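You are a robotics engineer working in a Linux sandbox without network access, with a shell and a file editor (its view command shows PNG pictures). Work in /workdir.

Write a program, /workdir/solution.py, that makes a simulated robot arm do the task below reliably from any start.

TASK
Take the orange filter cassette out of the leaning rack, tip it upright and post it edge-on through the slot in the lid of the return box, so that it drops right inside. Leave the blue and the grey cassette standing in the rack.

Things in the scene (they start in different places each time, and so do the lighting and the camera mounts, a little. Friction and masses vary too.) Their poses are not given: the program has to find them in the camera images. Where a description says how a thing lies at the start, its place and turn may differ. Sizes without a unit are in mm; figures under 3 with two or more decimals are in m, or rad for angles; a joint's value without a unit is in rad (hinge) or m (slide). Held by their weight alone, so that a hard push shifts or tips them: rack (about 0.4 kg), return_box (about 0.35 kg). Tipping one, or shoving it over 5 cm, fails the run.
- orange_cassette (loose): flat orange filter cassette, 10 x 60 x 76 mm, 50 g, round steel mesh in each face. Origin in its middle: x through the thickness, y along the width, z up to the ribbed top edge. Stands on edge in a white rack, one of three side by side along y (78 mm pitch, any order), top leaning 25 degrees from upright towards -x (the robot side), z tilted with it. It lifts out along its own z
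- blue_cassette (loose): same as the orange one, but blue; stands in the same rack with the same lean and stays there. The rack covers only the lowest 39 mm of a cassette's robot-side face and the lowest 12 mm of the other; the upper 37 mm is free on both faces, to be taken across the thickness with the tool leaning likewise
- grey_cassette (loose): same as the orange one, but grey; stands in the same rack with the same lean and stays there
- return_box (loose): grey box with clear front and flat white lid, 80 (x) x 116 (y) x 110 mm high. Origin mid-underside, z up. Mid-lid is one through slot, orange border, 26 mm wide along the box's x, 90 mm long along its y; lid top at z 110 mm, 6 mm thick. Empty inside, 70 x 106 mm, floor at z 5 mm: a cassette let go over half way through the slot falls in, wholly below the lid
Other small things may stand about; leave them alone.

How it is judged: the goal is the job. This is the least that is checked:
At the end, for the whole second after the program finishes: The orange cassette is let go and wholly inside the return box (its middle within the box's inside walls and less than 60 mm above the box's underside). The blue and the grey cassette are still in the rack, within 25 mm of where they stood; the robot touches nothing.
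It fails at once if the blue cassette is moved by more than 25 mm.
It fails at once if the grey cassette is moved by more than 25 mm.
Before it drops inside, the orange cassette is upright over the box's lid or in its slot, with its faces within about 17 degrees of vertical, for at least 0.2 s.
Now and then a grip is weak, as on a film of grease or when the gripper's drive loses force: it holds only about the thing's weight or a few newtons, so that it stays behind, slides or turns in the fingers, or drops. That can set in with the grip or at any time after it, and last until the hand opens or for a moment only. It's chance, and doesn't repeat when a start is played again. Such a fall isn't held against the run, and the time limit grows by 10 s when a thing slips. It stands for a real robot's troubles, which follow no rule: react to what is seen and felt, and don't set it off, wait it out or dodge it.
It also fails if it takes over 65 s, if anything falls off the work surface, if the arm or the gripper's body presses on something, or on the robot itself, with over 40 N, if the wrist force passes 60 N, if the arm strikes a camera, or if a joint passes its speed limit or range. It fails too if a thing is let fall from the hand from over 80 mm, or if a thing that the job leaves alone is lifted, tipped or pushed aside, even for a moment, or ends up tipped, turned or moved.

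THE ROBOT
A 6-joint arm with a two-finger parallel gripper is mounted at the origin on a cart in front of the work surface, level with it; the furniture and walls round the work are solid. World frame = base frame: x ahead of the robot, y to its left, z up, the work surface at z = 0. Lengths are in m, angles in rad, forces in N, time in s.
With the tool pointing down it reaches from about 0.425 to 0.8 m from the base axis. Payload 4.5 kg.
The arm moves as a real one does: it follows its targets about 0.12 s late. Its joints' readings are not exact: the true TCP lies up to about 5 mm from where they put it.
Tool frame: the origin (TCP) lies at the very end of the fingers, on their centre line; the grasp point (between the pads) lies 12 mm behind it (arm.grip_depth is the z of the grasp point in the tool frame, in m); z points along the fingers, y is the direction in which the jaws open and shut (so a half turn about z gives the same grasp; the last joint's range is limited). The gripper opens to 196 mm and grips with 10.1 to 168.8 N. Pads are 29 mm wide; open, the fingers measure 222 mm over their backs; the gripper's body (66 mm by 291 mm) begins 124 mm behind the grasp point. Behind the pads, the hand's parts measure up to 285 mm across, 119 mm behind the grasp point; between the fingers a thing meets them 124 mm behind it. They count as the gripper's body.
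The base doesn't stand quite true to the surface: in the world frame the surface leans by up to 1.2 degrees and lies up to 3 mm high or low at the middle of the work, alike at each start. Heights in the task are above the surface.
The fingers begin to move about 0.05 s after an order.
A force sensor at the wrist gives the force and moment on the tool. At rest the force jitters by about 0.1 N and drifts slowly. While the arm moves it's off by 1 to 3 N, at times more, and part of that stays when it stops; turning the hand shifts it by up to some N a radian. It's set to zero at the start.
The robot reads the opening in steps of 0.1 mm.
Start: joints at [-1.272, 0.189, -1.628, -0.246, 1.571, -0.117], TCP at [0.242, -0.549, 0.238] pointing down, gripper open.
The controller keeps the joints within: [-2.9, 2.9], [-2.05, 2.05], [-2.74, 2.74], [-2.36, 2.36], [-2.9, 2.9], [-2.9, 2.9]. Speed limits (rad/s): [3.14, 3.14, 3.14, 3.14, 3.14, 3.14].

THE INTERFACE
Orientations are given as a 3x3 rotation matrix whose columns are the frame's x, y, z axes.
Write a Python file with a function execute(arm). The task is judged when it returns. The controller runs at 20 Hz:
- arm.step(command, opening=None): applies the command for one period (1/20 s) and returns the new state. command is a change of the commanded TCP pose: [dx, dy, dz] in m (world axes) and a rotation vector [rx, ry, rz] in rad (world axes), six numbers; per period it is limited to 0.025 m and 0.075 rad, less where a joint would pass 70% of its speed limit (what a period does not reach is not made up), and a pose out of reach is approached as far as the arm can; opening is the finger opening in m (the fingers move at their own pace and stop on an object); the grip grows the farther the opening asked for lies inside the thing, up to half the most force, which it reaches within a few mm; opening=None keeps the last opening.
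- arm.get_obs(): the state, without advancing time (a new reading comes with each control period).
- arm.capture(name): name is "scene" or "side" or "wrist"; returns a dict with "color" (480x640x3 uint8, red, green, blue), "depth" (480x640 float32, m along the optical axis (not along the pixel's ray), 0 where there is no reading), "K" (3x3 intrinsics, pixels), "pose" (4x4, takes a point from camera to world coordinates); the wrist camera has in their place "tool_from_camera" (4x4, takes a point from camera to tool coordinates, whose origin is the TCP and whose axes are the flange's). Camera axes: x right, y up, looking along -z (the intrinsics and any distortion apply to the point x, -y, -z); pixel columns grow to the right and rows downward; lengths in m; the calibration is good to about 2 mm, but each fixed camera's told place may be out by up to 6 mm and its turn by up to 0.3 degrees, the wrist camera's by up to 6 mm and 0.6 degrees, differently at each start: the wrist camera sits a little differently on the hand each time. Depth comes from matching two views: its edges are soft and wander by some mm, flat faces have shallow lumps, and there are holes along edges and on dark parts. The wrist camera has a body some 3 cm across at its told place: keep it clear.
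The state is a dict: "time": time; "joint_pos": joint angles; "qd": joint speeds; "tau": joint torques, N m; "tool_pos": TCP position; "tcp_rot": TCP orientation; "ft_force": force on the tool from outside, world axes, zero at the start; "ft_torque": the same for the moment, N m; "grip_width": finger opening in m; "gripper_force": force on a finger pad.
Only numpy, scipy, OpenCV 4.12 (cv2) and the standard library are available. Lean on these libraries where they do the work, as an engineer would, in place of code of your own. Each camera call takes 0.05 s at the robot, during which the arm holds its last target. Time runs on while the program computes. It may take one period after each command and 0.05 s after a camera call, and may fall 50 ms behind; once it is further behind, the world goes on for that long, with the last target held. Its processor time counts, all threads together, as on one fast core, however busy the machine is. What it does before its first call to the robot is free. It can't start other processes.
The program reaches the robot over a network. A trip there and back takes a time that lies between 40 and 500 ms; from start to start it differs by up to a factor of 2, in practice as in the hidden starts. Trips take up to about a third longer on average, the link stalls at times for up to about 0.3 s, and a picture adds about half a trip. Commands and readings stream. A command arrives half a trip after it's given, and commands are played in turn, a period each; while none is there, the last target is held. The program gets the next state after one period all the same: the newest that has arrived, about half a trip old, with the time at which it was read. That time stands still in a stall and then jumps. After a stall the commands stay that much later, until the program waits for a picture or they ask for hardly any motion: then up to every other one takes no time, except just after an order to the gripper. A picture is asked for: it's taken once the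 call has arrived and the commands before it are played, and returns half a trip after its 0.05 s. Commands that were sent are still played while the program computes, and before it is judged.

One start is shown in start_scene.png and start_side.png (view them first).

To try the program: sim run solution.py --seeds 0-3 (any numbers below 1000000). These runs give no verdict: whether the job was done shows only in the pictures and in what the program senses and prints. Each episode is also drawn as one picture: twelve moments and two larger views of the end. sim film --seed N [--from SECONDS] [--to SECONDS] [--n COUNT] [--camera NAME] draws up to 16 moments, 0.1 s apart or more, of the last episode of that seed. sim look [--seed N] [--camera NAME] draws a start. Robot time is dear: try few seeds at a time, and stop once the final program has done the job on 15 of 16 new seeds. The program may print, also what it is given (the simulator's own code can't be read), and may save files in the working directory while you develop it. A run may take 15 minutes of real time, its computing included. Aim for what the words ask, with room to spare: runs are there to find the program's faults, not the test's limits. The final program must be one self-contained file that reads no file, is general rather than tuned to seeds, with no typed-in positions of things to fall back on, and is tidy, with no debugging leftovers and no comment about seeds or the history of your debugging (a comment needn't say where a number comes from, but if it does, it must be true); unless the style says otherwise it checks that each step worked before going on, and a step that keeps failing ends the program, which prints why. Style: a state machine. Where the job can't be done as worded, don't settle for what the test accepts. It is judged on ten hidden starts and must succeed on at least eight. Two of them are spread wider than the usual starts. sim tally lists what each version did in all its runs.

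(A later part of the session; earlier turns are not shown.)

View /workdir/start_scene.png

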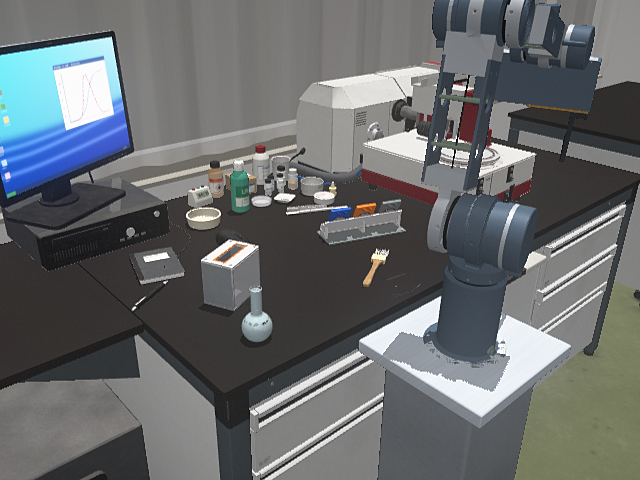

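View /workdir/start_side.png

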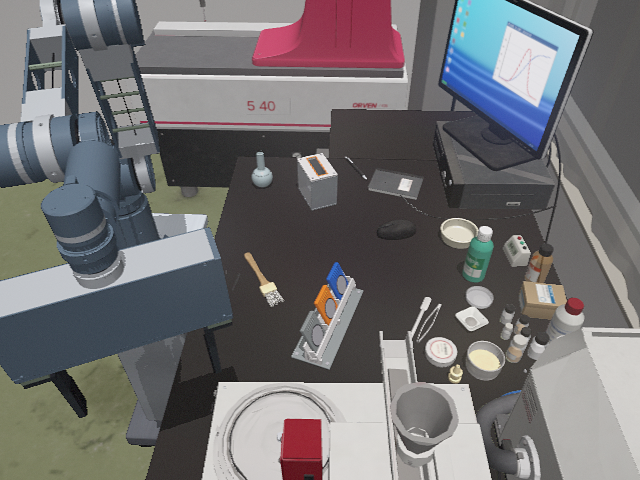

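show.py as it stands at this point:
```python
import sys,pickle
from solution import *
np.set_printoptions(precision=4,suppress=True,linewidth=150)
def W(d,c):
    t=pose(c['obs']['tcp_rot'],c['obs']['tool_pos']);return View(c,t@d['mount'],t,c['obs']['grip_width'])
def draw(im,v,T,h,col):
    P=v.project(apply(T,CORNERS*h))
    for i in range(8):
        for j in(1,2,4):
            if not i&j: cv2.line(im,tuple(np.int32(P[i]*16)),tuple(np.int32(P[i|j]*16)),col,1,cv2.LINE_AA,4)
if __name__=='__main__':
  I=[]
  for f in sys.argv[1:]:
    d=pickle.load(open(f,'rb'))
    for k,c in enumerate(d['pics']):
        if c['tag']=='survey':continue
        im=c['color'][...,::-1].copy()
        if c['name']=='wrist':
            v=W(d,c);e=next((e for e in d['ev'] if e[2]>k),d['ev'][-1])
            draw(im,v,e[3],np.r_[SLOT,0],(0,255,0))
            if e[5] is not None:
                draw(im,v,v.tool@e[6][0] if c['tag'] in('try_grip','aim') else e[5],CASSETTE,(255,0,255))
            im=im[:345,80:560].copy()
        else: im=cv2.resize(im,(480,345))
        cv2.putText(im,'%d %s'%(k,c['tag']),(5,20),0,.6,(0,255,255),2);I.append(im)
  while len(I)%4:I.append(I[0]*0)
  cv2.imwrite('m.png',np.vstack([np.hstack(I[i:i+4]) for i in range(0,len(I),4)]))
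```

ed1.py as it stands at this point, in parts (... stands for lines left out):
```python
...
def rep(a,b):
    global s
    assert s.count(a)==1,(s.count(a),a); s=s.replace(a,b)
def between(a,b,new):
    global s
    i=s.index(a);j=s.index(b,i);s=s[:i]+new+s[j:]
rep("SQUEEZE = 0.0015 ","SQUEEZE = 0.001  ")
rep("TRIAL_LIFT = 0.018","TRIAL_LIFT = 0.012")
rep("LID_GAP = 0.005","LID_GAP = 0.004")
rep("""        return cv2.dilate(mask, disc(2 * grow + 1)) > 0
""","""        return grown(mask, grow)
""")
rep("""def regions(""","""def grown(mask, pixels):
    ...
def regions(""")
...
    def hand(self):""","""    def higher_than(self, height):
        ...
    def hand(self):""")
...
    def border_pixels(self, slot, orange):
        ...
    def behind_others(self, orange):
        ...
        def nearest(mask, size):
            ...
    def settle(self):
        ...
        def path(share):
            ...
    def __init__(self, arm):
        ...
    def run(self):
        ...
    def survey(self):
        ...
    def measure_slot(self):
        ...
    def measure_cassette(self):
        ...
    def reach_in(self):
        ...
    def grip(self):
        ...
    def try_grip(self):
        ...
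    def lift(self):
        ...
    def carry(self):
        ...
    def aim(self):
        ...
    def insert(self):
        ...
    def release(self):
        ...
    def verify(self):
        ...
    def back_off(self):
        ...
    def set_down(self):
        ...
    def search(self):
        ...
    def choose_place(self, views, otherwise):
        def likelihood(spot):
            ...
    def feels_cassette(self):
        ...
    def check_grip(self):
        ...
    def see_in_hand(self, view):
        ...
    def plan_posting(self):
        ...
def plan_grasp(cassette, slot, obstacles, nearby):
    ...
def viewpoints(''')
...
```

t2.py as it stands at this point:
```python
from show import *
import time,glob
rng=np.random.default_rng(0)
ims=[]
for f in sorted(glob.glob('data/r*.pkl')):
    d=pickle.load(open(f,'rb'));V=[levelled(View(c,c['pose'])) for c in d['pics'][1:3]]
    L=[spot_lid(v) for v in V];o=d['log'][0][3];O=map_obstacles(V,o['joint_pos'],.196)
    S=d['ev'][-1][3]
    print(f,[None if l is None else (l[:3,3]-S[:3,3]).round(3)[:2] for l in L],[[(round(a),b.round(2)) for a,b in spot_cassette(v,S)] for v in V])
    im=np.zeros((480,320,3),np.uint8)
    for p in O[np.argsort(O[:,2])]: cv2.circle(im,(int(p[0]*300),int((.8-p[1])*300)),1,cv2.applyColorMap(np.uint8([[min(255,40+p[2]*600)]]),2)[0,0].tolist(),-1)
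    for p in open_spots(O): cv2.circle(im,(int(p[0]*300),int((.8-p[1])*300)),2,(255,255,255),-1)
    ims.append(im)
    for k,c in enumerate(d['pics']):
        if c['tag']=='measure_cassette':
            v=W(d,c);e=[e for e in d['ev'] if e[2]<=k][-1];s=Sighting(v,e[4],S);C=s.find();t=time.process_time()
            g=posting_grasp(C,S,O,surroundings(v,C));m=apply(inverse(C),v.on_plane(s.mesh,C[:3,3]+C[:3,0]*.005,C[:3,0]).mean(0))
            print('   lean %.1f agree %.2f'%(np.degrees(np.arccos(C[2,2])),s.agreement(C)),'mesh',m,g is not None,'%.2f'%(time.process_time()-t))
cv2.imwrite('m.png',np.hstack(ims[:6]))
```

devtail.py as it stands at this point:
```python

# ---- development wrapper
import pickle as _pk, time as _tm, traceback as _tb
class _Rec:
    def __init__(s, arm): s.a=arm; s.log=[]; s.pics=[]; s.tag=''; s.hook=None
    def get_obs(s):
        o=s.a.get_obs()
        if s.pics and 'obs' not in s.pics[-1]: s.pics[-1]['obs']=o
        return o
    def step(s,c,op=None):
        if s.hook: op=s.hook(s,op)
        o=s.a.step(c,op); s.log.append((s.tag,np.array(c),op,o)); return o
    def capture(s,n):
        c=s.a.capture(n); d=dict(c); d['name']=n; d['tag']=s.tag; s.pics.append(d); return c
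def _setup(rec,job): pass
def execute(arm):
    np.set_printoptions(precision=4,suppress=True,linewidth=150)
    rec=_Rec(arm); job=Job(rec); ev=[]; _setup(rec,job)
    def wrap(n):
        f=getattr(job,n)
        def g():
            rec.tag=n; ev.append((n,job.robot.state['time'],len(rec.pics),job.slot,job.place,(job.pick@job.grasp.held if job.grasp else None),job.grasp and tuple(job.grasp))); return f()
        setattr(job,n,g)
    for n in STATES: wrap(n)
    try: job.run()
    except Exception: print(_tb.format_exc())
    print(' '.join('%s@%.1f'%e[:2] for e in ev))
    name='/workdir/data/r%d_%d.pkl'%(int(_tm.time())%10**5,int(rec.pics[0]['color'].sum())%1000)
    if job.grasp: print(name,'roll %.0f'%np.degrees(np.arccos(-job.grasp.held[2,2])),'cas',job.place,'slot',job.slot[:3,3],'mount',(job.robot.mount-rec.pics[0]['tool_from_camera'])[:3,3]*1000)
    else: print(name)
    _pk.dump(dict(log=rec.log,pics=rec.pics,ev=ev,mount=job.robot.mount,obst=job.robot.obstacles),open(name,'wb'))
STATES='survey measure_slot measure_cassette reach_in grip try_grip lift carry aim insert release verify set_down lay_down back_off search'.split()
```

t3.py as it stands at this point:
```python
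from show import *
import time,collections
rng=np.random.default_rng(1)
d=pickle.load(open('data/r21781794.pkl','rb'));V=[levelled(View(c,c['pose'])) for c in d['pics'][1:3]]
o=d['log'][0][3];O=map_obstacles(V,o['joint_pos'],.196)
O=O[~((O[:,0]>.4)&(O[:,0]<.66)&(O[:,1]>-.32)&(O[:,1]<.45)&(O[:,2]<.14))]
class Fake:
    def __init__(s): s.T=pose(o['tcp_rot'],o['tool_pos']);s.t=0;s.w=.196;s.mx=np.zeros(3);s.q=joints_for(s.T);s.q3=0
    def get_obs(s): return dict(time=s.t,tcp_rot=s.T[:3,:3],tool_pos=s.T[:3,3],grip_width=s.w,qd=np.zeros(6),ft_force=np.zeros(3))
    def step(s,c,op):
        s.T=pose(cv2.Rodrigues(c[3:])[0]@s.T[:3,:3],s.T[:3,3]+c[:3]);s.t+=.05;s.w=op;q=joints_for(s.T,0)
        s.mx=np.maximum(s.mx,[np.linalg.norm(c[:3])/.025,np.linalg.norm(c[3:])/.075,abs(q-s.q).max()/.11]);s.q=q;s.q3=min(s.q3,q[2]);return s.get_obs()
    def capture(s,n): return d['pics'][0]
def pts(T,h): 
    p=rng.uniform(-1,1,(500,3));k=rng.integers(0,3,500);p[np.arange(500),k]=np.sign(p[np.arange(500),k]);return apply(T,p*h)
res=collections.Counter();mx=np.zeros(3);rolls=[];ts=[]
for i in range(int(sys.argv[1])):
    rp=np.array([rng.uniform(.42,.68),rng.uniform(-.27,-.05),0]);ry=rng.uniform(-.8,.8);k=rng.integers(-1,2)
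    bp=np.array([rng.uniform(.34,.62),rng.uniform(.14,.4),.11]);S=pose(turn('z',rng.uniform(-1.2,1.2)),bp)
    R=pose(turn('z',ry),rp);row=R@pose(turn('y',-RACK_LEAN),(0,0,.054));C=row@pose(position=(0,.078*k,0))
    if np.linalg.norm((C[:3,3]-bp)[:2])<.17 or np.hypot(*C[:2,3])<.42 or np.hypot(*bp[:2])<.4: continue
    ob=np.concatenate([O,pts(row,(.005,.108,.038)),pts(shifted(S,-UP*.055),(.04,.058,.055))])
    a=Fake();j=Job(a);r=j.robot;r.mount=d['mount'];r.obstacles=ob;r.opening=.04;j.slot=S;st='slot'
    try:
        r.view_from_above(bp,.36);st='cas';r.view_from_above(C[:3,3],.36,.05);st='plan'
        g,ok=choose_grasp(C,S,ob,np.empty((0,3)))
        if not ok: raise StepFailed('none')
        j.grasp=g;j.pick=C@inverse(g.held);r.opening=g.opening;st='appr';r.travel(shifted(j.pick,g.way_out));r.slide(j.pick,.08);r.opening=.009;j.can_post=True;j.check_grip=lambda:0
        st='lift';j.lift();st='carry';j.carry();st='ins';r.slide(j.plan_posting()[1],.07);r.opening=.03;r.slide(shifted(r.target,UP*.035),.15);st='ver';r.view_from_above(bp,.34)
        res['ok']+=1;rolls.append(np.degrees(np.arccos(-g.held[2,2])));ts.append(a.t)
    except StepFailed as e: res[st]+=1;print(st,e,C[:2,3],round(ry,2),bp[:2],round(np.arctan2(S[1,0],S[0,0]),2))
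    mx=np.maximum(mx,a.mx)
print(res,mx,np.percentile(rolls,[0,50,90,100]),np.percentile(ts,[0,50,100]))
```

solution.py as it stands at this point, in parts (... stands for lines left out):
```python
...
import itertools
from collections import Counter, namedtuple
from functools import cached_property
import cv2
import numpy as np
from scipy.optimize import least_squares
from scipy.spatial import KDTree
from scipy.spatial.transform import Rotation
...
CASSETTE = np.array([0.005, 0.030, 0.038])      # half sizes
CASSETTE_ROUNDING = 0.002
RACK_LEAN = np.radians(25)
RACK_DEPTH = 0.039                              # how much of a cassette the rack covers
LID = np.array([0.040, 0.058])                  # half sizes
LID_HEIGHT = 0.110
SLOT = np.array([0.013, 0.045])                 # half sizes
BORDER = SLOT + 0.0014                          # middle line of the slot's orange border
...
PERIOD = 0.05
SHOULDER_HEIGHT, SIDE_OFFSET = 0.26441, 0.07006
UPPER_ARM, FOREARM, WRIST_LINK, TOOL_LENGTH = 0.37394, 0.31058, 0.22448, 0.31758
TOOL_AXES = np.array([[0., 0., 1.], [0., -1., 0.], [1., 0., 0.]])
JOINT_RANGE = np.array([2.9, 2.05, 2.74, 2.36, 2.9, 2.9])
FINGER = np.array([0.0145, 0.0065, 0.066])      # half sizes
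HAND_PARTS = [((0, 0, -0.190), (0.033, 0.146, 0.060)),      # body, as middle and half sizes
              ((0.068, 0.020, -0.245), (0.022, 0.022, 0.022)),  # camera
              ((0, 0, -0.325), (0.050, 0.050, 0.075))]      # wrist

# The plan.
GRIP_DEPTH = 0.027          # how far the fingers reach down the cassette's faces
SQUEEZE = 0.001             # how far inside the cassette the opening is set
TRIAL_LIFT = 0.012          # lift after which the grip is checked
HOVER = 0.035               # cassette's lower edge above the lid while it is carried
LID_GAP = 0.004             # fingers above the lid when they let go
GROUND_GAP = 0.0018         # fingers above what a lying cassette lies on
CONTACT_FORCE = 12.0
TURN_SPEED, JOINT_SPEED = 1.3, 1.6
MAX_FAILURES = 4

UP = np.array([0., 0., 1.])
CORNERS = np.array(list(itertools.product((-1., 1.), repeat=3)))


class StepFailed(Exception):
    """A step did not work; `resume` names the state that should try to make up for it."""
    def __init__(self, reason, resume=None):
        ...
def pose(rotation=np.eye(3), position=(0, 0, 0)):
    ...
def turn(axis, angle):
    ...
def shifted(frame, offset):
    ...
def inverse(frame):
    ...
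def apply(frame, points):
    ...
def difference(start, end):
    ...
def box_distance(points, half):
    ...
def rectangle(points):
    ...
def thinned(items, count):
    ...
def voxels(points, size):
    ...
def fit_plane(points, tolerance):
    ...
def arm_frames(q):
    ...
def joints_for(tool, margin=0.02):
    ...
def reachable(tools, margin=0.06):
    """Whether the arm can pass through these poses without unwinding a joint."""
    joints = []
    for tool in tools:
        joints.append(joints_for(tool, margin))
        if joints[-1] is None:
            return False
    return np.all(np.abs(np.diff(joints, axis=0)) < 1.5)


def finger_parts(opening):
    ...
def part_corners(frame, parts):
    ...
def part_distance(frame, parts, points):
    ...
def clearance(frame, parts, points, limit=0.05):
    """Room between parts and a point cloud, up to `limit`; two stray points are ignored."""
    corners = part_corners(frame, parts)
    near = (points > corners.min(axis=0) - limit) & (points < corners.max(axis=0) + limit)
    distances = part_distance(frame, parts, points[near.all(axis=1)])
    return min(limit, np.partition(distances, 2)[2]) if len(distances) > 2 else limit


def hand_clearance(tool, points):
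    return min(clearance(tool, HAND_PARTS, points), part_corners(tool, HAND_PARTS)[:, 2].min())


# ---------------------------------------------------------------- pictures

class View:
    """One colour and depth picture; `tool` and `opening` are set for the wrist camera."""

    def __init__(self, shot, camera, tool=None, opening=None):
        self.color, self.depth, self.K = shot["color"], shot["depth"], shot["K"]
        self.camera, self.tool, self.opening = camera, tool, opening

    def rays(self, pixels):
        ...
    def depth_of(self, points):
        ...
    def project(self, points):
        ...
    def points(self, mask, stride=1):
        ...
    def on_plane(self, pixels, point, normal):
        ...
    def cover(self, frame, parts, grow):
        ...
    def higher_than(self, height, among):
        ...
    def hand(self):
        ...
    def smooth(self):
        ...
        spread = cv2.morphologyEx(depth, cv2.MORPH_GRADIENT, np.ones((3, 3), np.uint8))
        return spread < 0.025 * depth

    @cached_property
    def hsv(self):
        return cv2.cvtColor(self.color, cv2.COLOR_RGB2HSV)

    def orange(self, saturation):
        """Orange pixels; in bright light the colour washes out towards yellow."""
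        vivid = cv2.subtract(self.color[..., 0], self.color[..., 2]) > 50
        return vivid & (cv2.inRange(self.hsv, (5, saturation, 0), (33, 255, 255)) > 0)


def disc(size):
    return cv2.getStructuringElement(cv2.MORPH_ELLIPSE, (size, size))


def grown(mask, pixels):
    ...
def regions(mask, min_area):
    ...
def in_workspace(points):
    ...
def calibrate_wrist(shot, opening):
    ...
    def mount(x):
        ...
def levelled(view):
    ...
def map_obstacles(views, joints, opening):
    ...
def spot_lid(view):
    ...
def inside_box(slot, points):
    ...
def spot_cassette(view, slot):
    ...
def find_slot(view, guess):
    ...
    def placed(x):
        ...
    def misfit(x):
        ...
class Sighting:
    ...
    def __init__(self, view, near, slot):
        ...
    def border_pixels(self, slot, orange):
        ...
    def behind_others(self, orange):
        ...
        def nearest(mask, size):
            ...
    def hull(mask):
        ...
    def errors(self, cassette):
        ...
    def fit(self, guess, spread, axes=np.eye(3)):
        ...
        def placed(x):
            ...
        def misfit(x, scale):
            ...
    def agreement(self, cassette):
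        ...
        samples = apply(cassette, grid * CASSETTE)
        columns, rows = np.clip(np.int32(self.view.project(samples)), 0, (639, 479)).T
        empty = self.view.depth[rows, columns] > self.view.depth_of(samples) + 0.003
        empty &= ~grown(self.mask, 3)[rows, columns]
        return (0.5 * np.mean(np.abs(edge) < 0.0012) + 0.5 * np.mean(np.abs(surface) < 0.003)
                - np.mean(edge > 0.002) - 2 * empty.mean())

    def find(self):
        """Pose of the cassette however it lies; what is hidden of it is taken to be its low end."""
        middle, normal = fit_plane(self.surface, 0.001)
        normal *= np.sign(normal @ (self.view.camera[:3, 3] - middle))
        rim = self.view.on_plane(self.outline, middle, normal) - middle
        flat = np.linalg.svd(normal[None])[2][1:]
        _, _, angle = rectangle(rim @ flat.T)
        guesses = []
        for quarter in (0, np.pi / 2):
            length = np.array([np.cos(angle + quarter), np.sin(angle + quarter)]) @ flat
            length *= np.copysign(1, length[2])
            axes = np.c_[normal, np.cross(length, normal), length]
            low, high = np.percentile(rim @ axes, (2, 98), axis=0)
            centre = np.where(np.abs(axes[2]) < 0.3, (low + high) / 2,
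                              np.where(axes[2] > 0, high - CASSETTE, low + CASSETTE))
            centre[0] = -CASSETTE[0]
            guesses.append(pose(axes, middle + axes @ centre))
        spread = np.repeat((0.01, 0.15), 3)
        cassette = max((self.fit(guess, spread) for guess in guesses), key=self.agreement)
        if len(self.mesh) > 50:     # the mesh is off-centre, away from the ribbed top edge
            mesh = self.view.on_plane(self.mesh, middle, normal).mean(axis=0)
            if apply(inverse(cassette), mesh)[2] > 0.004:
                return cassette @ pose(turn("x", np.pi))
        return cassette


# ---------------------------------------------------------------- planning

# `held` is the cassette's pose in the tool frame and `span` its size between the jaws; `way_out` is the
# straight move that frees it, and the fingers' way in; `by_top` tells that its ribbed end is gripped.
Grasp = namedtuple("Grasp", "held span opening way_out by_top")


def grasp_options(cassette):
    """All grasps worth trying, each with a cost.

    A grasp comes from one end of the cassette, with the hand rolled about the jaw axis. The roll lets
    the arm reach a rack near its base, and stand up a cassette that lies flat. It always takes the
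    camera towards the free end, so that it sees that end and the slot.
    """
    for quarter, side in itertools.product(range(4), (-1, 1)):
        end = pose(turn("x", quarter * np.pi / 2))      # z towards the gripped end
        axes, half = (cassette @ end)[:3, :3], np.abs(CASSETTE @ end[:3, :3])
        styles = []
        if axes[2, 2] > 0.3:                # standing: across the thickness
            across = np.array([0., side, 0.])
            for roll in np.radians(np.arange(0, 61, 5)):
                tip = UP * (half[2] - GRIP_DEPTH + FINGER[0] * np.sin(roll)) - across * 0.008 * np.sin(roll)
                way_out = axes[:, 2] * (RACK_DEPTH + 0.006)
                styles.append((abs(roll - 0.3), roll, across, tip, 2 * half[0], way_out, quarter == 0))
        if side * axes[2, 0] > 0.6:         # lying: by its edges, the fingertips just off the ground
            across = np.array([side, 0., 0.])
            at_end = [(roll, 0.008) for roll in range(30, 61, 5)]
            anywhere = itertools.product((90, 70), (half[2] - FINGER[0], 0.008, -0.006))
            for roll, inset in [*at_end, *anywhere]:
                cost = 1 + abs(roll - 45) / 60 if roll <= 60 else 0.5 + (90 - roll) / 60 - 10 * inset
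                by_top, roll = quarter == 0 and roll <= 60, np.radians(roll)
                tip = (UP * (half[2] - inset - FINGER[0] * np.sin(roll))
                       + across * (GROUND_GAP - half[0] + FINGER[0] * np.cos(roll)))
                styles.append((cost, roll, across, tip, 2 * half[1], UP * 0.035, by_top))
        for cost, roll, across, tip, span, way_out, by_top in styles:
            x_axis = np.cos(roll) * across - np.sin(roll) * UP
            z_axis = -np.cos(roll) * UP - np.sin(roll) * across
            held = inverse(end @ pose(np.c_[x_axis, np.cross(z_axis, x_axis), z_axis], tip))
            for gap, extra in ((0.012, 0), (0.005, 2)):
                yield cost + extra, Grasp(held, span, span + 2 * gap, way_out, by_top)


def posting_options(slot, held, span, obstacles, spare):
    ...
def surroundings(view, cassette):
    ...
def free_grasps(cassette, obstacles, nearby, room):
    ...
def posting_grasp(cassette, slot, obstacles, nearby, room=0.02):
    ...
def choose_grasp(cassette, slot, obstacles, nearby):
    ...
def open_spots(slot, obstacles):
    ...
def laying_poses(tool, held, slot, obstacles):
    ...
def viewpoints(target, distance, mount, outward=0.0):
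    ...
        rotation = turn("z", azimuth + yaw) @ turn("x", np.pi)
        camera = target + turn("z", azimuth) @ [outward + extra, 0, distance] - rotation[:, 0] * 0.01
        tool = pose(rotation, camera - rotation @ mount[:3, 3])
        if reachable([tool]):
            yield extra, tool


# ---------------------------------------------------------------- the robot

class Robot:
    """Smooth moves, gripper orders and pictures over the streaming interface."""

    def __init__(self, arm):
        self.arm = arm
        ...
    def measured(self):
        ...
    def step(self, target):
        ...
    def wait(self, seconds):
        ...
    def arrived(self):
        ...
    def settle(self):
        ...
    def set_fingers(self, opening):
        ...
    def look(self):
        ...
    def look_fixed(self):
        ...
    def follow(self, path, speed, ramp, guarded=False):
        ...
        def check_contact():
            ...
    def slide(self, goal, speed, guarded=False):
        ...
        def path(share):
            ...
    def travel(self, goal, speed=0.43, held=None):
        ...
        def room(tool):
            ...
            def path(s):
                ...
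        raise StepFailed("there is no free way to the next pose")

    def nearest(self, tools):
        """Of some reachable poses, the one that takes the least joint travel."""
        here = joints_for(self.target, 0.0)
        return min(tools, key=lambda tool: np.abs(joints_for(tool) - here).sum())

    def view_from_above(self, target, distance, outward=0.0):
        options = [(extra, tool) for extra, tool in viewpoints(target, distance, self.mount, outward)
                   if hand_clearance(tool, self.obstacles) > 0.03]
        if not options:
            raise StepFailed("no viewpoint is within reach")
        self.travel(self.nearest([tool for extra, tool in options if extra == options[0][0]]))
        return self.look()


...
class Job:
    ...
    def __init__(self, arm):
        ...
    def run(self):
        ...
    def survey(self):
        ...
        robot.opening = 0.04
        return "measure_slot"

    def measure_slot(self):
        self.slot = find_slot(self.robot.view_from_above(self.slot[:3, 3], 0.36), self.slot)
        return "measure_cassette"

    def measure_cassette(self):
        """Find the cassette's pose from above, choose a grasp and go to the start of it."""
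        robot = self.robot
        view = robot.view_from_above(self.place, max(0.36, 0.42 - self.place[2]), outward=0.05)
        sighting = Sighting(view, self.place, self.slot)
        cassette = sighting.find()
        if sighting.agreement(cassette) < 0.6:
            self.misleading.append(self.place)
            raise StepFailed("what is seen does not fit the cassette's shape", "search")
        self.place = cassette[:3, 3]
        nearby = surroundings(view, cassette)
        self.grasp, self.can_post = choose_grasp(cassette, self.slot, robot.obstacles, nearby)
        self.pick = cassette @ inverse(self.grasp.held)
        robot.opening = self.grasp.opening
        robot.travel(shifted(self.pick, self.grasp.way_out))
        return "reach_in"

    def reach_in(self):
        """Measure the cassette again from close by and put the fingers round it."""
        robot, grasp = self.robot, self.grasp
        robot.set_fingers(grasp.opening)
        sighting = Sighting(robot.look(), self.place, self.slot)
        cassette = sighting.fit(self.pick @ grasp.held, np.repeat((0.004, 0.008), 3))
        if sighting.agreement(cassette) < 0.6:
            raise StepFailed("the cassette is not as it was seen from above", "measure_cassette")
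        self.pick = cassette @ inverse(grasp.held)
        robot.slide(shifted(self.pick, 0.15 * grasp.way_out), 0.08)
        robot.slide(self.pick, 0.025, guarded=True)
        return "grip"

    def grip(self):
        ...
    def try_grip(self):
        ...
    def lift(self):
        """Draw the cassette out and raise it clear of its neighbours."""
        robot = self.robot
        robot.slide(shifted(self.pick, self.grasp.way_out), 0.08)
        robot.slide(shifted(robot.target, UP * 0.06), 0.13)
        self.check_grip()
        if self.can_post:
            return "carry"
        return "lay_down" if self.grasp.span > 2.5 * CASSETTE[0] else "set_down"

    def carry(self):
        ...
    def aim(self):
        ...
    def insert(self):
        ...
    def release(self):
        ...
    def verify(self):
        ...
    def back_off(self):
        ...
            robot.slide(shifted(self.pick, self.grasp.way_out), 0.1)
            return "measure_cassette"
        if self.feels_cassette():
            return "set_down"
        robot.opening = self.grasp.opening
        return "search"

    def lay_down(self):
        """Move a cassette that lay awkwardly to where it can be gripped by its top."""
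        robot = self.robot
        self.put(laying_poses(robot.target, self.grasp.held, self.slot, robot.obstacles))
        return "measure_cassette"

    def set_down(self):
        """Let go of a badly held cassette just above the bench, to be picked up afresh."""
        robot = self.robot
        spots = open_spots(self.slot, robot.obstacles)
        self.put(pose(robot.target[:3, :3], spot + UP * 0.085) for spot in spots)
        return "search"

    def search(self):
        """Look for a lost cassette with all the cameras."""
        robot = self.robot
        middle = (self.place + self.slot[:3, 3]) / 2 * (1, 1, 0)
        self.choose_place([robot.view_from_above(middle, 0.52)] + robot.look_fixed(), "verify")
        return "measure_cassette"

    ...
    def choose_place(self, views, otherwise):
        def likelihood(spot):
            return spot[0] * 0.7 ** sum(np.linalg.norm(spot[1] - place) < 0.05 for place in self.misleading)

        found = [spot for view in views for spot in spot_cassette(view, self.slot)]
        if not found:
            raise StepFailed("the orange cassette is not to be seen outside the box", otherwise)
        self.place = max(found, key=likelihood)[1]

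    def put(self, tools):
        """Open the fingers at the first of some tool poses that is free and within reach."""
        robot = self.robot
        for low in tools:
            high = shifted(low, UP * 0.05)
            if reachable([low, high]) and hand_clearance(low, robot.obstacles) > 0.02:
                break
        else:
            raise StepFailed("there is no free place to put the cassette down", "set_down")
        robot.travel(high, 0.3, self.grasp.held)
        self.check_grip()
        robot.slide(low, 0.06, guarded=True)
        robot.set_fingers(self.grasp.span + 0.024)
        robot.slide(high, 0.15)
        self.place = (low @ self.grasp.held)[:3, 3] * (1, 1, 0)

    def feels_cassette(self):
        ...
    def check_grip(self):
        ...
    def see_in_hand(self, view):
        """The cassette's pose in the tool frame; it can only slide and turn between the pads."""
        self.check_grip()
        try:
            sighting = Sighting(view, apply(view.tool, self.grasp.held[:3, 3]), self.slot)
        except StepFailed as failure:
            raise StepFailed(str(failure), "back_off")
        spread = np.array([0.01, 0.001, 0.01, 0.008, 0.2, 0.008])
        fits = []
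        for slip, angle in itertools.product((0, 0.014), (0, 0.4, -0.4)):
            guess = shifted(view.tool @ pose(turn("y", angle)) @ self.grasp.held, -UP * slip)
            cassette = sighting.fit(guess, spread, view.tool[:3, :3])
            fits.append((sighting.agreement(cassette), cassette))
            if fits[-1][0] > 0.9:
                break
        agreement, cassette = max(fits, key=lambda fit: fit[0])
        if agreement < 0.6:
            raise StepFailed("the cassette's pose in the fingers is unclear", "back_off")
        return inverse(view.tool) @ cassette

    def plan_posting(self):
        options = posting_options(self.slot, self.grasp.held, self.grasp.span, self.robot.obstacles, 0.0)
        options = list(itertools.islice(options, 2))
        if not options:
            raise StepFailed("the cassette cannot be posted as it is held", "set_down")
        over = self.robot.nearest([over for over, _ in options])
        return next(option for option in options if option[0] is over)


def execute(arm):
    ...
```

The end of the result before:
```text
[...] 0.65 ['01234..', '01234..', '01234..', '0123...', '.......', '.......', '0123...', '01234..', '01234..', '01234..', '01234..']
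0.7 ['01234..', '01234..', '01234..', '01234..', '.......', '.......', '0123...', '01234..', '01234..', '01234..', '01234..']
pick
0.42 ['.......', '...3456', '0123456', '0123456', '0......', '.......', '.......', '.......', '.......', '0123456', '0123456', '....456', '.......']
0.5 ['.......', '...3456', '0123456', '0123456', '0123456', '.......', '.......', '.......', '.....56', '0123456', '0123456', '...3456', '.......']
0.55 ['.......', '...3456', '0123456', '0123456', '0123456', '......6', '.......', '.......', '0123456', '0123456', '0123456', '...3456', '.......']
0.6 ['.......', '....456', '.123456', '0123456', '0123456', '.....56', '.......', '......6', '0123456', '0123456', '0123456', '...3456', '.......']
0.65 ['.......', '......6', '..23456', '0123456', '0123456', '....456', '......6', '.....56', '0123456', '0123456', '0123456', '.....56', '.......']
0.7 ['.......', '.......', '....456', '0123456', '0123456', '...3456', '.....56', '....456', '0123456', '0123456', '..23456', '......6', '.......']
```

```bash
cd /workdir; cat > ed4.py <<'E'
exec(open('ed1.py').read().split('rep("SQUEEZE')[0])
between("    def orange(self","\n\ndef disc",'''    def orange(self, saturation):
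        """Orange pixels; where they are overexposed, they wash out to a pale yellow."""
        vivid = cv2.subtract(self.color[..., 0], self.color[..., 2]) > 42
        washed_out = self.color[..., 1] > 232
        return vivid & (washed_out | (cv2.inRange(self.hsv, (5, saturation, 0), (33, 255, 255)) > 0))
''')
between("def hand_clearance","\n\n# ------",'''def hand_clearance(tool, points):
    """Room round the hand's body and the wrist link, to a point cloud and to the work surface."""
    bodies = [(tool, HAND_PARTS)]
    q = joints_for(tool, 0.0)
    if q is not None:
        link = pose(turn("z", q[0]) @ turn("y", q[1] - q[2] + q[3]), arm_frames(q)[0][2])
        bodies.append((link, WRIST_LINK_PARTS))
    return min(min(clearance(*body, points), part_corners(*body)[:, 2].min()) for body in bodies)
''')
rep("\n\n# The plan.","\nWRIST_LINK_PARTS = [((0, 0, 0.1), (0.055, 0.065, 0.155))]\n\n# The plan.")
rep("MAX_FAILURES = 4\n","GOOD_FIT = 0.7              # least agreement between the cassette's model and a picture\nMAX_FAILURES = 4\n")
rep("""    return np.all(np.abs(np.diff""","""    return np.all(np.abs(np.diff""")
between("    def find(self):","\n\n# ------",'''    def guesses_from_face(self):
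        """Poses that match the face in view; what is hidden of it is taken to be its low end."""
        middle, normal = fit_plane(self.surface, 0.001)
        normal *= np.sign(normal @ (self.view.camera[:3, 3] - middle))
        rim = self.view.on_plane(self.outline, middle, normal) - middle
        flat = np.linalg.svd(normal[None])[2][1:]
        _, _, angle = rectangle(rim @ flat.T)
        for quarter in (0, np.pi / 2):
            length = np.array([np.cos(angle + quarter), np.sin(angle + quarter)]) @ flat
            length *= np.copysign(1, length[2])
            axes = np.c_[normal, np.cross(length, normal), length]
            low, high = np.percentile(rim @ axes, (2, 98), axis=0)
            centre = np.where(np.abs(axes[2]) < 0.3, (low + high) / 2,
                              np.where(axes[2] > 0, high - CASSETTE, low + CASSETTE))
            centre[0] = -CASSETTE[0]
            if np.linalg.norm(centre) < 0.06:
                yield pose(axes, middle + axes @ centre)

    def guesses_from_edge(self):
        """Poses standing on a short or a long edge, under the highest points seen."""
        top = np.percentile(self.surface[:, 2], 90)
        middle, _, yaw = rectangle(self.surface[self.surface[:, 2] > top - 0.005, :2])
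        for roll, half_height in ((0, CASSETTE[2]), (np.pi / 2, CASSETTE[1])):
            yield pose(turn("z", yaw) @ turn("x", roll), [*middle, top - half_height])

    def find(self):
        """Pose of the cassette however it lies."""
        def merit(cassette):
            sunk = -apply(cassette, CORNERS * CASSETTE)[:, 2].min()
            return self.agreement(cassette) - (sunk > 0.012)

        guesses = itertools.chain(self.guesses_from_face(), self.guesses_from_edge())
        cassette = max((self.fit(guess, np.repeat((0.01, 0.15), 3)) for guess in guesses), key=merit)
        upside_down = cassette[2, 2] < 0
        if len(self.mesh) > 50 and self.facing(cassette) > 0.25:
            # The mesh is off-centre, away from the ribbed top edge.
            normal = cassette[:3, 0] * np.sign(apply(inverse(cassette), self.view.camera[:3, 3])[0])
            mesh = self.view.on_plane(self.mesh, cassette[:3, 3] + CASSETTE[0] * normal, normal)
            upside_down = apply(inverse(cassette), mesh)[:, 2].mean() > 0
        return cassette @ pose(turn("x", np.pi * upside_down))

    def facing(self, cassette):
        """1 when the camera looks straight at a face, 0 when it sees the cassette edge-on."""
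        camera = apply(inverse(cassette), self.view.camera[:3, 3])
        return abs(camera[0]) / np.linalg.norm(camera)
''')
between("def grasp_options","# ---------------------------------------------------------------- the robot",'''def grasp_options(cassette, ends):
    """Grasps worth trying at some ends of the cassette (quarter turns from its top), with their costs.

    The hand is rolled about the jaw axis. The roll lets the arm reach a rack near its base, and stand
    up a cassette that lies flat. It always takes the camera towards the free end, so that it sees
    that end and the slot.
    """
    for quarter, side in itertools.product(ends, (-1, 1)):
        end = pose(turn("x", quarter * np.pi / 2))      # z towards the gripped end
        axes, half = (cassette @ end)[:3, :3], np.abs(CASSETTE @ end[:3, :3])
        styles = []
        if abs(axes[2, 0]) < 0.9:           # standing or leaning: across the thickness
            across = np.array([0., side, 0.])
            way_out = (axes[:, 2] if axes[2, 2] > 0.5 else UP) * (RACK_DEPTH + 0.006)
            for roll in np.radians(np.arange(0, 61, 5)):
                steepness = axes[2] @ (np.cos(roll) * UP + np.sin(roll) * across)
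                tip = UP * (half[2] - GRIP_DEPTH + FINGER[0] * np.sin(roll)) - across * 0.008 * np.sin(roll)
                if steepness > 0.45:
                    cost = abs(roll - 0.3) + 6 * max(0.0, 0.75 - steepness)
                    styles.append((cost, roll, across, tip, 2 * half[0], way_out, quarter == 0))
        if side * axes[2, 0] > 0.6:         # lying: by its edges, the fingertips just off the ground
            across = np.array([side, 0., 0.])
            at_end = [(roll, 0.008) for roll in range(30, 61, 5)]
            anywhere = itertools.product((90, 70), (half[2] - FINGER[0], 0.008, -0.006))
            for roll, inset in [*at_end, *anywhere]:
                cost = 1 + abs(roll - 45) / 60 if roll <= 60 else 0.5 + (90 - roll) / 60 - 10 * inset
                by_top, roll = quarter == 0 and roll <= 60, np.radians(roll)
                tip = (UP * (half[2] - inset - FINGER[0] * np.sin(roll))
                       + across * (GROUND_GAP - half[0] + FINGER[0] * np.cos(roll)))
                styles.append((cost, roll, across, tip, 2 * half[1], UP * 0.035, by_top))
        for cost, roll, across, tip, span, way_out, by_top in styles:
            x_axis = np.cos(roll) * across - np.sin(roll) * UP
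            z_axis = -np.cos(roll) * UP - np.sin(roll) * across
            held = inverse(end @ pose(np.c_[x_axis, np.cross(z_axis, x_axis), z_axis], tip))
            for gap, extra in ((0.012, 0), (0.005, 2)):
                yield cost + extra, Grasp(held, span, span + 2 * gap, way_out, by_top)


def surroundings(view, cassette):
    """Points of a wrist view on whatever stands round the cassette, higher than its underside."""
    points = voxels(view.points(view.smooth & ~view.hand, 2)[0], 0.003)
    floor = apply(cassette, CORNERS * CASSETTE)[:, 2].min()
    gaps = box_distance(apply(inverse(cassette), points), CASSETTE)
    points = points[(points[:, 2] > floor + 0.004) & (gaps > 0.005) & (gaps < 0.15)]
    return points[part_distance(view.tool, HAND_PARTS + finger_parts(view.opening), points) > 0.025]


class Planner:
    """Chooses grasps and the poses in which to post the cassette or put it down."""

    def __init__(self, slot, obstacles):
        self.slot, self.obstacles = slot, obstacles
        self.postable = {}

    def postings(self, grasp, spare=0.0):
        """Pairs of tool poses, over the slot and in it, that post a cassette held this way.

        `spare` is extra room, in m, kept for the cassette sitting a little differently in the fingers.
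        """
        for tilt, flip in itertools.product((0, 0.1, -0.1, 0.2, -0.2), (0, np.pi)):
            cassette = self.slot @ pose(turn("z", flip) @ turn("x", tilt))
            tool = cassette @ inverse(grasp.held)
            edge = apply(cassette, CORNERS * CASSETTE)[:, 2].min()
            fingers = part_corners(tool, finger_parts(grasp.span))[:, 2].min()
            over = shifted(tool, UP * (self.slot[2, 3] + HOVER - edge))
            within = shifted(tool, UP * (self.slot[2, 3] + LID_GAP - fingers))
            if (fingers - edge - LID_GAP > CASSETTE[2] + spare
                    and reachable([shifted(over, UP * 3 * spare), within], 0.03 + 25 * spare)
                    and hand_clearance(within, self.obstacles) > 0.01 + 3 * spare):
                yield over, within

    def can_post(self, grasp):
        key = grasp.held.tobytes()
        if key not in self.postable:
            self.postable[key] = grasp.by_top and any(self.postings(grasp, 0.003))
        return self.postable[key]

    def best_grasp(self, cassette, suits, ends=(0,), nearby=np.empty((0, 3)), room=0.02):
        """The cheapest grasp that suits and that the arm reaches without touching anything, or None."""
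        floor = apply(cassette, CORNERS * CASSETTE)[:, 2].min()
        for _, grasp in sorted(grasp_options(cassette, ends), key=lambda option: option[0]):
            tool = cassette @ inverse(grasp.held)
            way = [shifted(tool, share * grasp.way_out) for share in (0, 0.5, 1)]
            fingers = finger_parts(grasp.opening) + finger_parts(grasp.span)
            if (suits(grasp) and reachable(way + [shifted(way[-1], UP * 0.07)])
                    and part_corners(tool, fingers)[:, 2].min() > floor + 0.001
                    and all(clearance(at, fingers, nearby, 0.01) > 0.0015 for at in way)
                    and all(hand_clearance(at, self.obstacles) > room for at in way[::2])):
                return grasp
        return None

    def choose_grasp(self, cassette, nearby):
        """A grasp that allows posting; failing that, one with which to stand the cassette up or move it."""
        wishes = ((self.can_post, (0,)), (lambda grasp: grasp.by_top, (0,)), (lambda grasp: True, range(4)))
        for room, (suits, ends) in itertools.product((0.02, 0.008), wishes):
            grasp = self.best_grasp(cassette, suits, ends, nearby, room)
            if grasp is not None:
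                return grasp
        raise StepFailed("no grasp on the cassette is free and within reach")

    def open_spots(self):
        """The most open places on the bench, at a comfortable reach and on the rack's side of the box."""
        azimuths = np.arctan2(self.slot[1, 3], self.slot[0, 3]) - np.arange(0.15, 1.0, 0.08)
        spots = np.array([[radius * np.cos(azimuth), radius * np.sin(azimuth), 0]
                          for radius in np.arange(0.44, 0.66, 0.04) for azimuth in azimuths])
        room = KDTree(self.obstacles[self.obstacles[:, 2] < 0.2, :2]).query(spots[:, :2], k=3)[0][:, -1]
        return spots[np.argsort(-room)[:6]]

    def free_at(self, tool, span):
        return (reachable([tool, shifted(tool, UP * 0.06)]) and hand_clearance(tool, self.obstacles) > 0.02
                and part_corners(tool, finger_parts(span + 0.03))[:, 2].min() > 0.006)

    def resting_pose(self, tool, grasp):
        """Tool pose that puts the cassette on an open spot, so that a better grasp is possible, or None."""
        axes = (tool @ grasp.held)[:3, :3]
        vertical = np.eye(3)[2 if grasp.by_top else np.abs(axes[2]).argmax()]
        vertical = vertical if grasp.by_top else vertical * np.sign(axes[2])
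        axes = Rotation.align_vectors([UP], [axes @ vertical])[0].as_matrix() @ axes
        height = np.abs(vertical) @ CASSETTE
        yaws = sorted(np.arange(-3, 3.1, 0.5), key=abs)
        wishes = (self.can_post, lambda other: other.by_top)
        for suits, spot, yaw in itertools.product(wishes, self.open_spots(), yaws):
            cassette = pose(turn("z", yaw) @ axes, spot + UP * height)
            goal = shifted(cassette @ inverse(grasp.held), UP * 0.007)
            variants = (pose(turn("z", yaw + error) @ axes, cassette[:3, 3]) for error in (-0.12, 0.12))
            if self.free_at(goal, grasp.span) and all(self.best_grasp(each, suits) for each in variants):
                return goal
        return None

    def toppling_pose(self, tool, grasp):
        """Tool pose just above an open spot, leaning so that a cassette let go there ends up flat."""
        heading = np.arctan2(tool[1, 0], tool[0, 0])
        for spot, yaw, lean in itertools.product(self.open_spots(), (0, 0.8, -0.8, 1.6, -1.6), (0.45, -0.45)):
            goal = pose(turn("z", heading + yaw) @ turn("x", np.pi + lean), spot + UP * 0.085)
            if self.free_at(goal, grasp.span):
                return goal
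        raise StepFailed("there is no free place to put the cassette down")


def viewpoints(target, distance, offset, mount):
    """Tool poses that put the wrist camera above a target, a horizontal offset aside, looking at it."""
    away = offset + UP * distance
    tilt = cv2.Rodrigues(0.75 * np.cross(UP, away) / np.linalg.norm(away))[0]
    for yaw in (-np.pi / 2, np.pi / 2, 0):
        rotation = tilt @ turn("z", np.arctan2(target[1], target[0]) + yaw) @ turn("x", np.pi)
        yield pose(rotation, target + away - rotation @ (mount[:3, 3] + (0.01, 0, 0)))


''')
between("    def view_from_above","\n\n# ------",'''    def view_from_above(self, target, distance, offsets=()):
        """Wrist picture of a target, from the first offset that can be reached or else from overhead."""
        outward = target * (1, 1, 0) / np.hypot(*target[:2])
        for offset in [*offsets, *np.outer((0, 0.05, -0.05, 0.1, -0.1), outward)]:
            tools = [tool for tool in viewpoints(target, distance, offset, self.mount)
                     if reachable([tool]) and hand_clearance(tool, self.obstacles) > 0.03]
            if tools:
                self.travel(self.nearest(tools))
                return self.look()
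        raise StepFailed("no viewpoint is within reach")
''')
between("    def measure_cassette","    def reach_in",'''    def measure_cassette(self):
        """Find the cassette's pose from above, choose a grasp and go to the start of it."""
        robot = self.robot
        sighting, cassette = self.see_cassette([self.place * (0.1, 0.1, 0)])
        if sighting.facing(cassette) < 0.25 or sighting.agreement(cassette) < GOOD_FIT:
            aside = 0.17 * turn("z", np.arctan2(cassette[1, 0], cassette[0, 0]))[:, 0]
            aside *= np.copysign(1, aside @ (self.place - self.slot[:3, 3]))
            sighting, cassette = self.see_cassette([aside, -aside, 0.7 * aside, -0.7 * aside])
        if sighting.agreement(cassette) < GOOD_FIT:
            self.misleading.append(self.place)
            raise StepFailed("what is seen does not fit the cassette's shape", "search")
        self.place = cassette[:3, 3]
        planner = self.planner()
        self.grasp = planner.choose_grasp(cassette, surroundings(sighting.view, cassette))
        self.can_post = planner.can_post(self.grasp)
        self.pick = cassette @ inverse(self.grasp.held)
        robot.opening = self.grasp.opening
        robot.travel(shifted(self.pick, self.grasp.way_out))
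        return "reach_in"

''')
rep("sighting.agreement(cassette) < 0.6:","sighting.agreement(cassette) < GOOD_FIT:")
rep("if agreement < 0.6:","if agreement < GOOD_FIT:")
rep('''        if self.can_post:
            return "carry"
        return "lay_down" if self.grasp.span > 2.5 * CASSETTE[0] else "set_down"
''','''        return "carry" if self.can_post else "rearrange"
''')
between("    def lay_down","    def search",'''    def rearrange(self):
        """Put a cassette that lay awkwardly where, and how, it can be gripped for posting."""
        goal = self.planner().resting_pose(self.robot.target, self.grasp)
        if goal is None:
            raise StepFailed("no resting pose allows a better grasp", "set_down")
        self.put(goal)
        return "measure_cassette"

    def set_down(self):
        """Let go of a badly held cassette just above the bench, to be picked up afresh."""
        self.put(self.planner().toppling_pose(self.robot.target, self.grasp))
        return "search"

''')
between("    def put(self","    def feels",'''    def planner(self):
        return Planner(self.slot, self.robot.obstacles)

    def see_cassette(self, offsets):
        view = self.robot.view_from_above(self.place, max(0.36, 0.42 - self.place[2]), offsets)
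        sighting = Sighting(view, self.place, self.slot)
        return sighting, sighting.find()

    def put(self, goal):
        """Come down on a tool pose, open the fingers and go up again."""
        robot = self.robot
        above = shifted(goal, UP * 0.05)
        robot.travel(above, 0.3, self.grasp.held)
        self.check_grip()
        robot.slide(goal, 0.06, guarded=True)
        robot.set_fingers(self.grasp.span + 0.024)
        robot.slide(above, 0.15)
        self.place = (goal @ self.grasp.held)[:3, 3]

''')
rep("""        options = posting_options(self.slot, self.grasp.held, self.grasp.span, self.robot.obstacles, 0.0)
        options = list(itertools.islice(options, 2))
""","""        options = list(itertools.islice(self.planner().postings(self.grasp), 2))
""")
open('solution.py','w').write(s)
E
python3 ed4.py; sed -i 's/lay_down/rearrange/; s/        if s.hook: op/        if s.log and s.log[-1][3]["time"]>63.5: raise RuntimeError("time")\n        if s.hook: op/' devtail.py
sed -i 's/g,ok=choose_grasp(C,S,ob,np.empty((0,3)))/P=Planner(S,ob);g=P.choose_grasp(C,np.empty((0,3)));ok=P.can_post(g)/; s/,.36,.05)/,.36,[C[:3,3]*(.1,.1,0)])/' t3.py; python3 t3.py 200
cat > t5.py <<'E'
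from show import *
import time,glob
for f in sys.argv[1:] or sorted(glob.glob('data/r*.pkl')):
    d=pickle.load(open(f,'rb'));S=d['ev'][-1][3];print(f)
    for k,c in enumerate(d['pics']):
        if c['tag']=='measure_cassette':
            v=W(d,c);e=[e for e in d['ev'] if e[2]<=k][-1];t=time.process_time();s=Sighting(v,e[4],S);C=s.find();t1=time.process_time()
            A=[round(s.agreement(s.fit(g,np.repeat((.01,.15),3))),2) for g in [*s.guesses_from_face(),*s.guesses_from_edge()]]
            t2=time.process_time();P=Planner(S,d['obst']);g=P.choose_grasp(C,surroundings(v,C));ok=P.can_post(g);r=None if ok else P.resting_pose(C@inverse(g.held),g)
            print('  ',k,C[:3,3],'z',C[:3,2].round(2),'face %.2f'%s.facing(C),np.array(A),'roll %.0f'%np.degrees(np.arccos(-g.held[2,2])),g.span,ok,g.by_top,r if r is None else r[:3,3],'%.2f %.2f'%(t1-t,time.process_time()-t2))
E
python3 t5.py
```

```text
Counter({'ok': 196}) [0.8773 0.8856 0.723 ] [ 0. 15. 25. 50.] [12.55 14.75 16.9 ]
data/r17871_479.pkl
   4 [ 0.6006 -0.0731  0.0546] z [-0.4   0.05  0.92] face 0.48 [0.35 1.   1.   0.35] roll 15 0.01 True True None 0.08 0.02
   11 [0.5585 0.1124 0.0038] z [-0.72 -0.69  0.01] face 1.00 [-0.46  0.99 -0.18  0.86] roll 55 0.06 False True [ 0.3835 -0.2188  0.0631] 0.08 0.03
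data/r17875_479.pkl
   4 [ 0.52   -0.2441  0.0529] z [-0.39 -0.13  0.91] face 0.47 [0.49 1.   1.   0.5 ] roll 15 0.01 True True None 0.08 0.01
   11 [0.6869 0.0197 0.0037] z [ 0.89  0.46 -0.  ] face 0.99 [-0.07  1.    0.03  0.84] roll 90 0.076 False False [0.4309 0.0891 0.0088] 0.09 0.23
data/r18379_425.pkl
   4 [ 0.5691 -0.2234  0.0542] z [-0.38  0.13  0.92] face 0.48 [0.36 1.   1.   0.38] roll 15 0.01 True True None 0.07 0.01
   11 [0.675  0.0236 0.0045] z [0.97 0.26 0.  ] face 0.99 [-0.38  1.   -0.12  0.82] roll 90 0.076 False False [ 0.44   -0.0061  0.0088] 0.10 0.25
   17 [ 0.4426 -0.0135  0.0041] z [ 0.97  0.25 -0.  ] face 0.99 [-0.41  0.99 -0.14  0.83] roll 90 0.05999999999999999 False False [ 0.44   -0.0061  0.0088] 0.09 0.24
   21 [ 0.4424 -0.0134  0.0038] z [ 0.97  0.25 -0.01] face 0.99 [-0.41  1.   -0.14  0.83] roll 90 0.05999999999999999 False False [ 0.44   -0.0061  0.0088] 0.09 0.25
   25 [ 0.4424 -0.0134  0.0038] z [ 0.97  0.25 -0.  ] face 0.99 [-0.21  1.   -0.17  0.82] roll 90 0.05999999999999999 False False [ 0.44   -0.0061  0.0088] 0.10 0.27
   29 [ 0.4425 -0.0134  0.0039] z [ 0.97  0.25 -0.01] face 0.99 [-0.43  1.   -0.16  0.81] roll 90 0.05999999999999999 False False [ 0.44   -0.0061  0.0088] 0.10 0.24
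data/r18428_937.pkl
   4 [ 0.5172 -0.2323  0.0527] z [-0.4   0.05  0.92] face 0.49 [0.32 1.   1.   0.33] roll 15 0.01 True True None 0.07 0.01
   11 [0.5432 0.1774 0.0375] z [-0.01 -0.02  1.  ] face 0.14 [0.4  0.47 1.   0.47] roll 15 0.01 True True None 0.06 0.01
   15 [0.5431 0.1772 0.0371] z [-0.01 -0.02  1.  ] face 0.13 [0.91 0.46 1.   0.49] roll 15 0.01 True True None 0.07 0.01
   17 [0.5436 0.1775 0.0373] z [-0.01 -0.02  1.  ] face 0.15 [0.84 0.52 1.   0.5 ] roll 15 0.01 True True None 0.06 0.01
data/r18433_84.pkl
   4 [ 0.5933 -0.2906  0.0519] z [-0.38  0.13  0.92] face 0.47 [0.36 1.   1.   0.39] roll 15 0.01 True True None 0.07 0.01
   11 [0.6163 0.0549 0.0032] z [-0.5   0.87  0.  ] face 0.99 [-0.07  1.   -0.18  0.86] roll 90 0.076 False False [0.4785 0.0377 0.0088] 0.07 0.05
   14 [0.469  0.0393 0.0033] z [-0.51  0.86  0.01] face 1.00 [-0.05  1.   -0.07  0.85] roll 45 0.06 True True None 0.07 0.01
data/r21756191.pkl
   4 [ 0.4464 -0.0572  0.0552] z [-0.4  -0.07  0.91] face 0.48 [0.36 1.   1.   0.38] roll 30 0.01 True True None 0.07 0.02
data/r21756260.pkl
   4 [ 0.5594 -0.1968  0.0523] z [-0.4  -0.06  0.91] face 0.48 [0.39 1.   1.   0.4 ] roll 15 0.01 True True None 0.06 0.01
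data/r21781669.pkl
   4 [ 0.6006 -0.0731  0.0545] z [-0.4   0.05  0.92] face 0.48 [0.33 1.   1.   0.34] roll 15 0.01 True True None 0.06 0.01
data/r21781794.pkl
   4 [ 0.5498 -0.1224  0.0545] z [-0.4  -0.03  0.92] face 0.49 [0.4  0.98 0.98 0.4 ] roll 15 0.01 True True None 0.07 0.01
```

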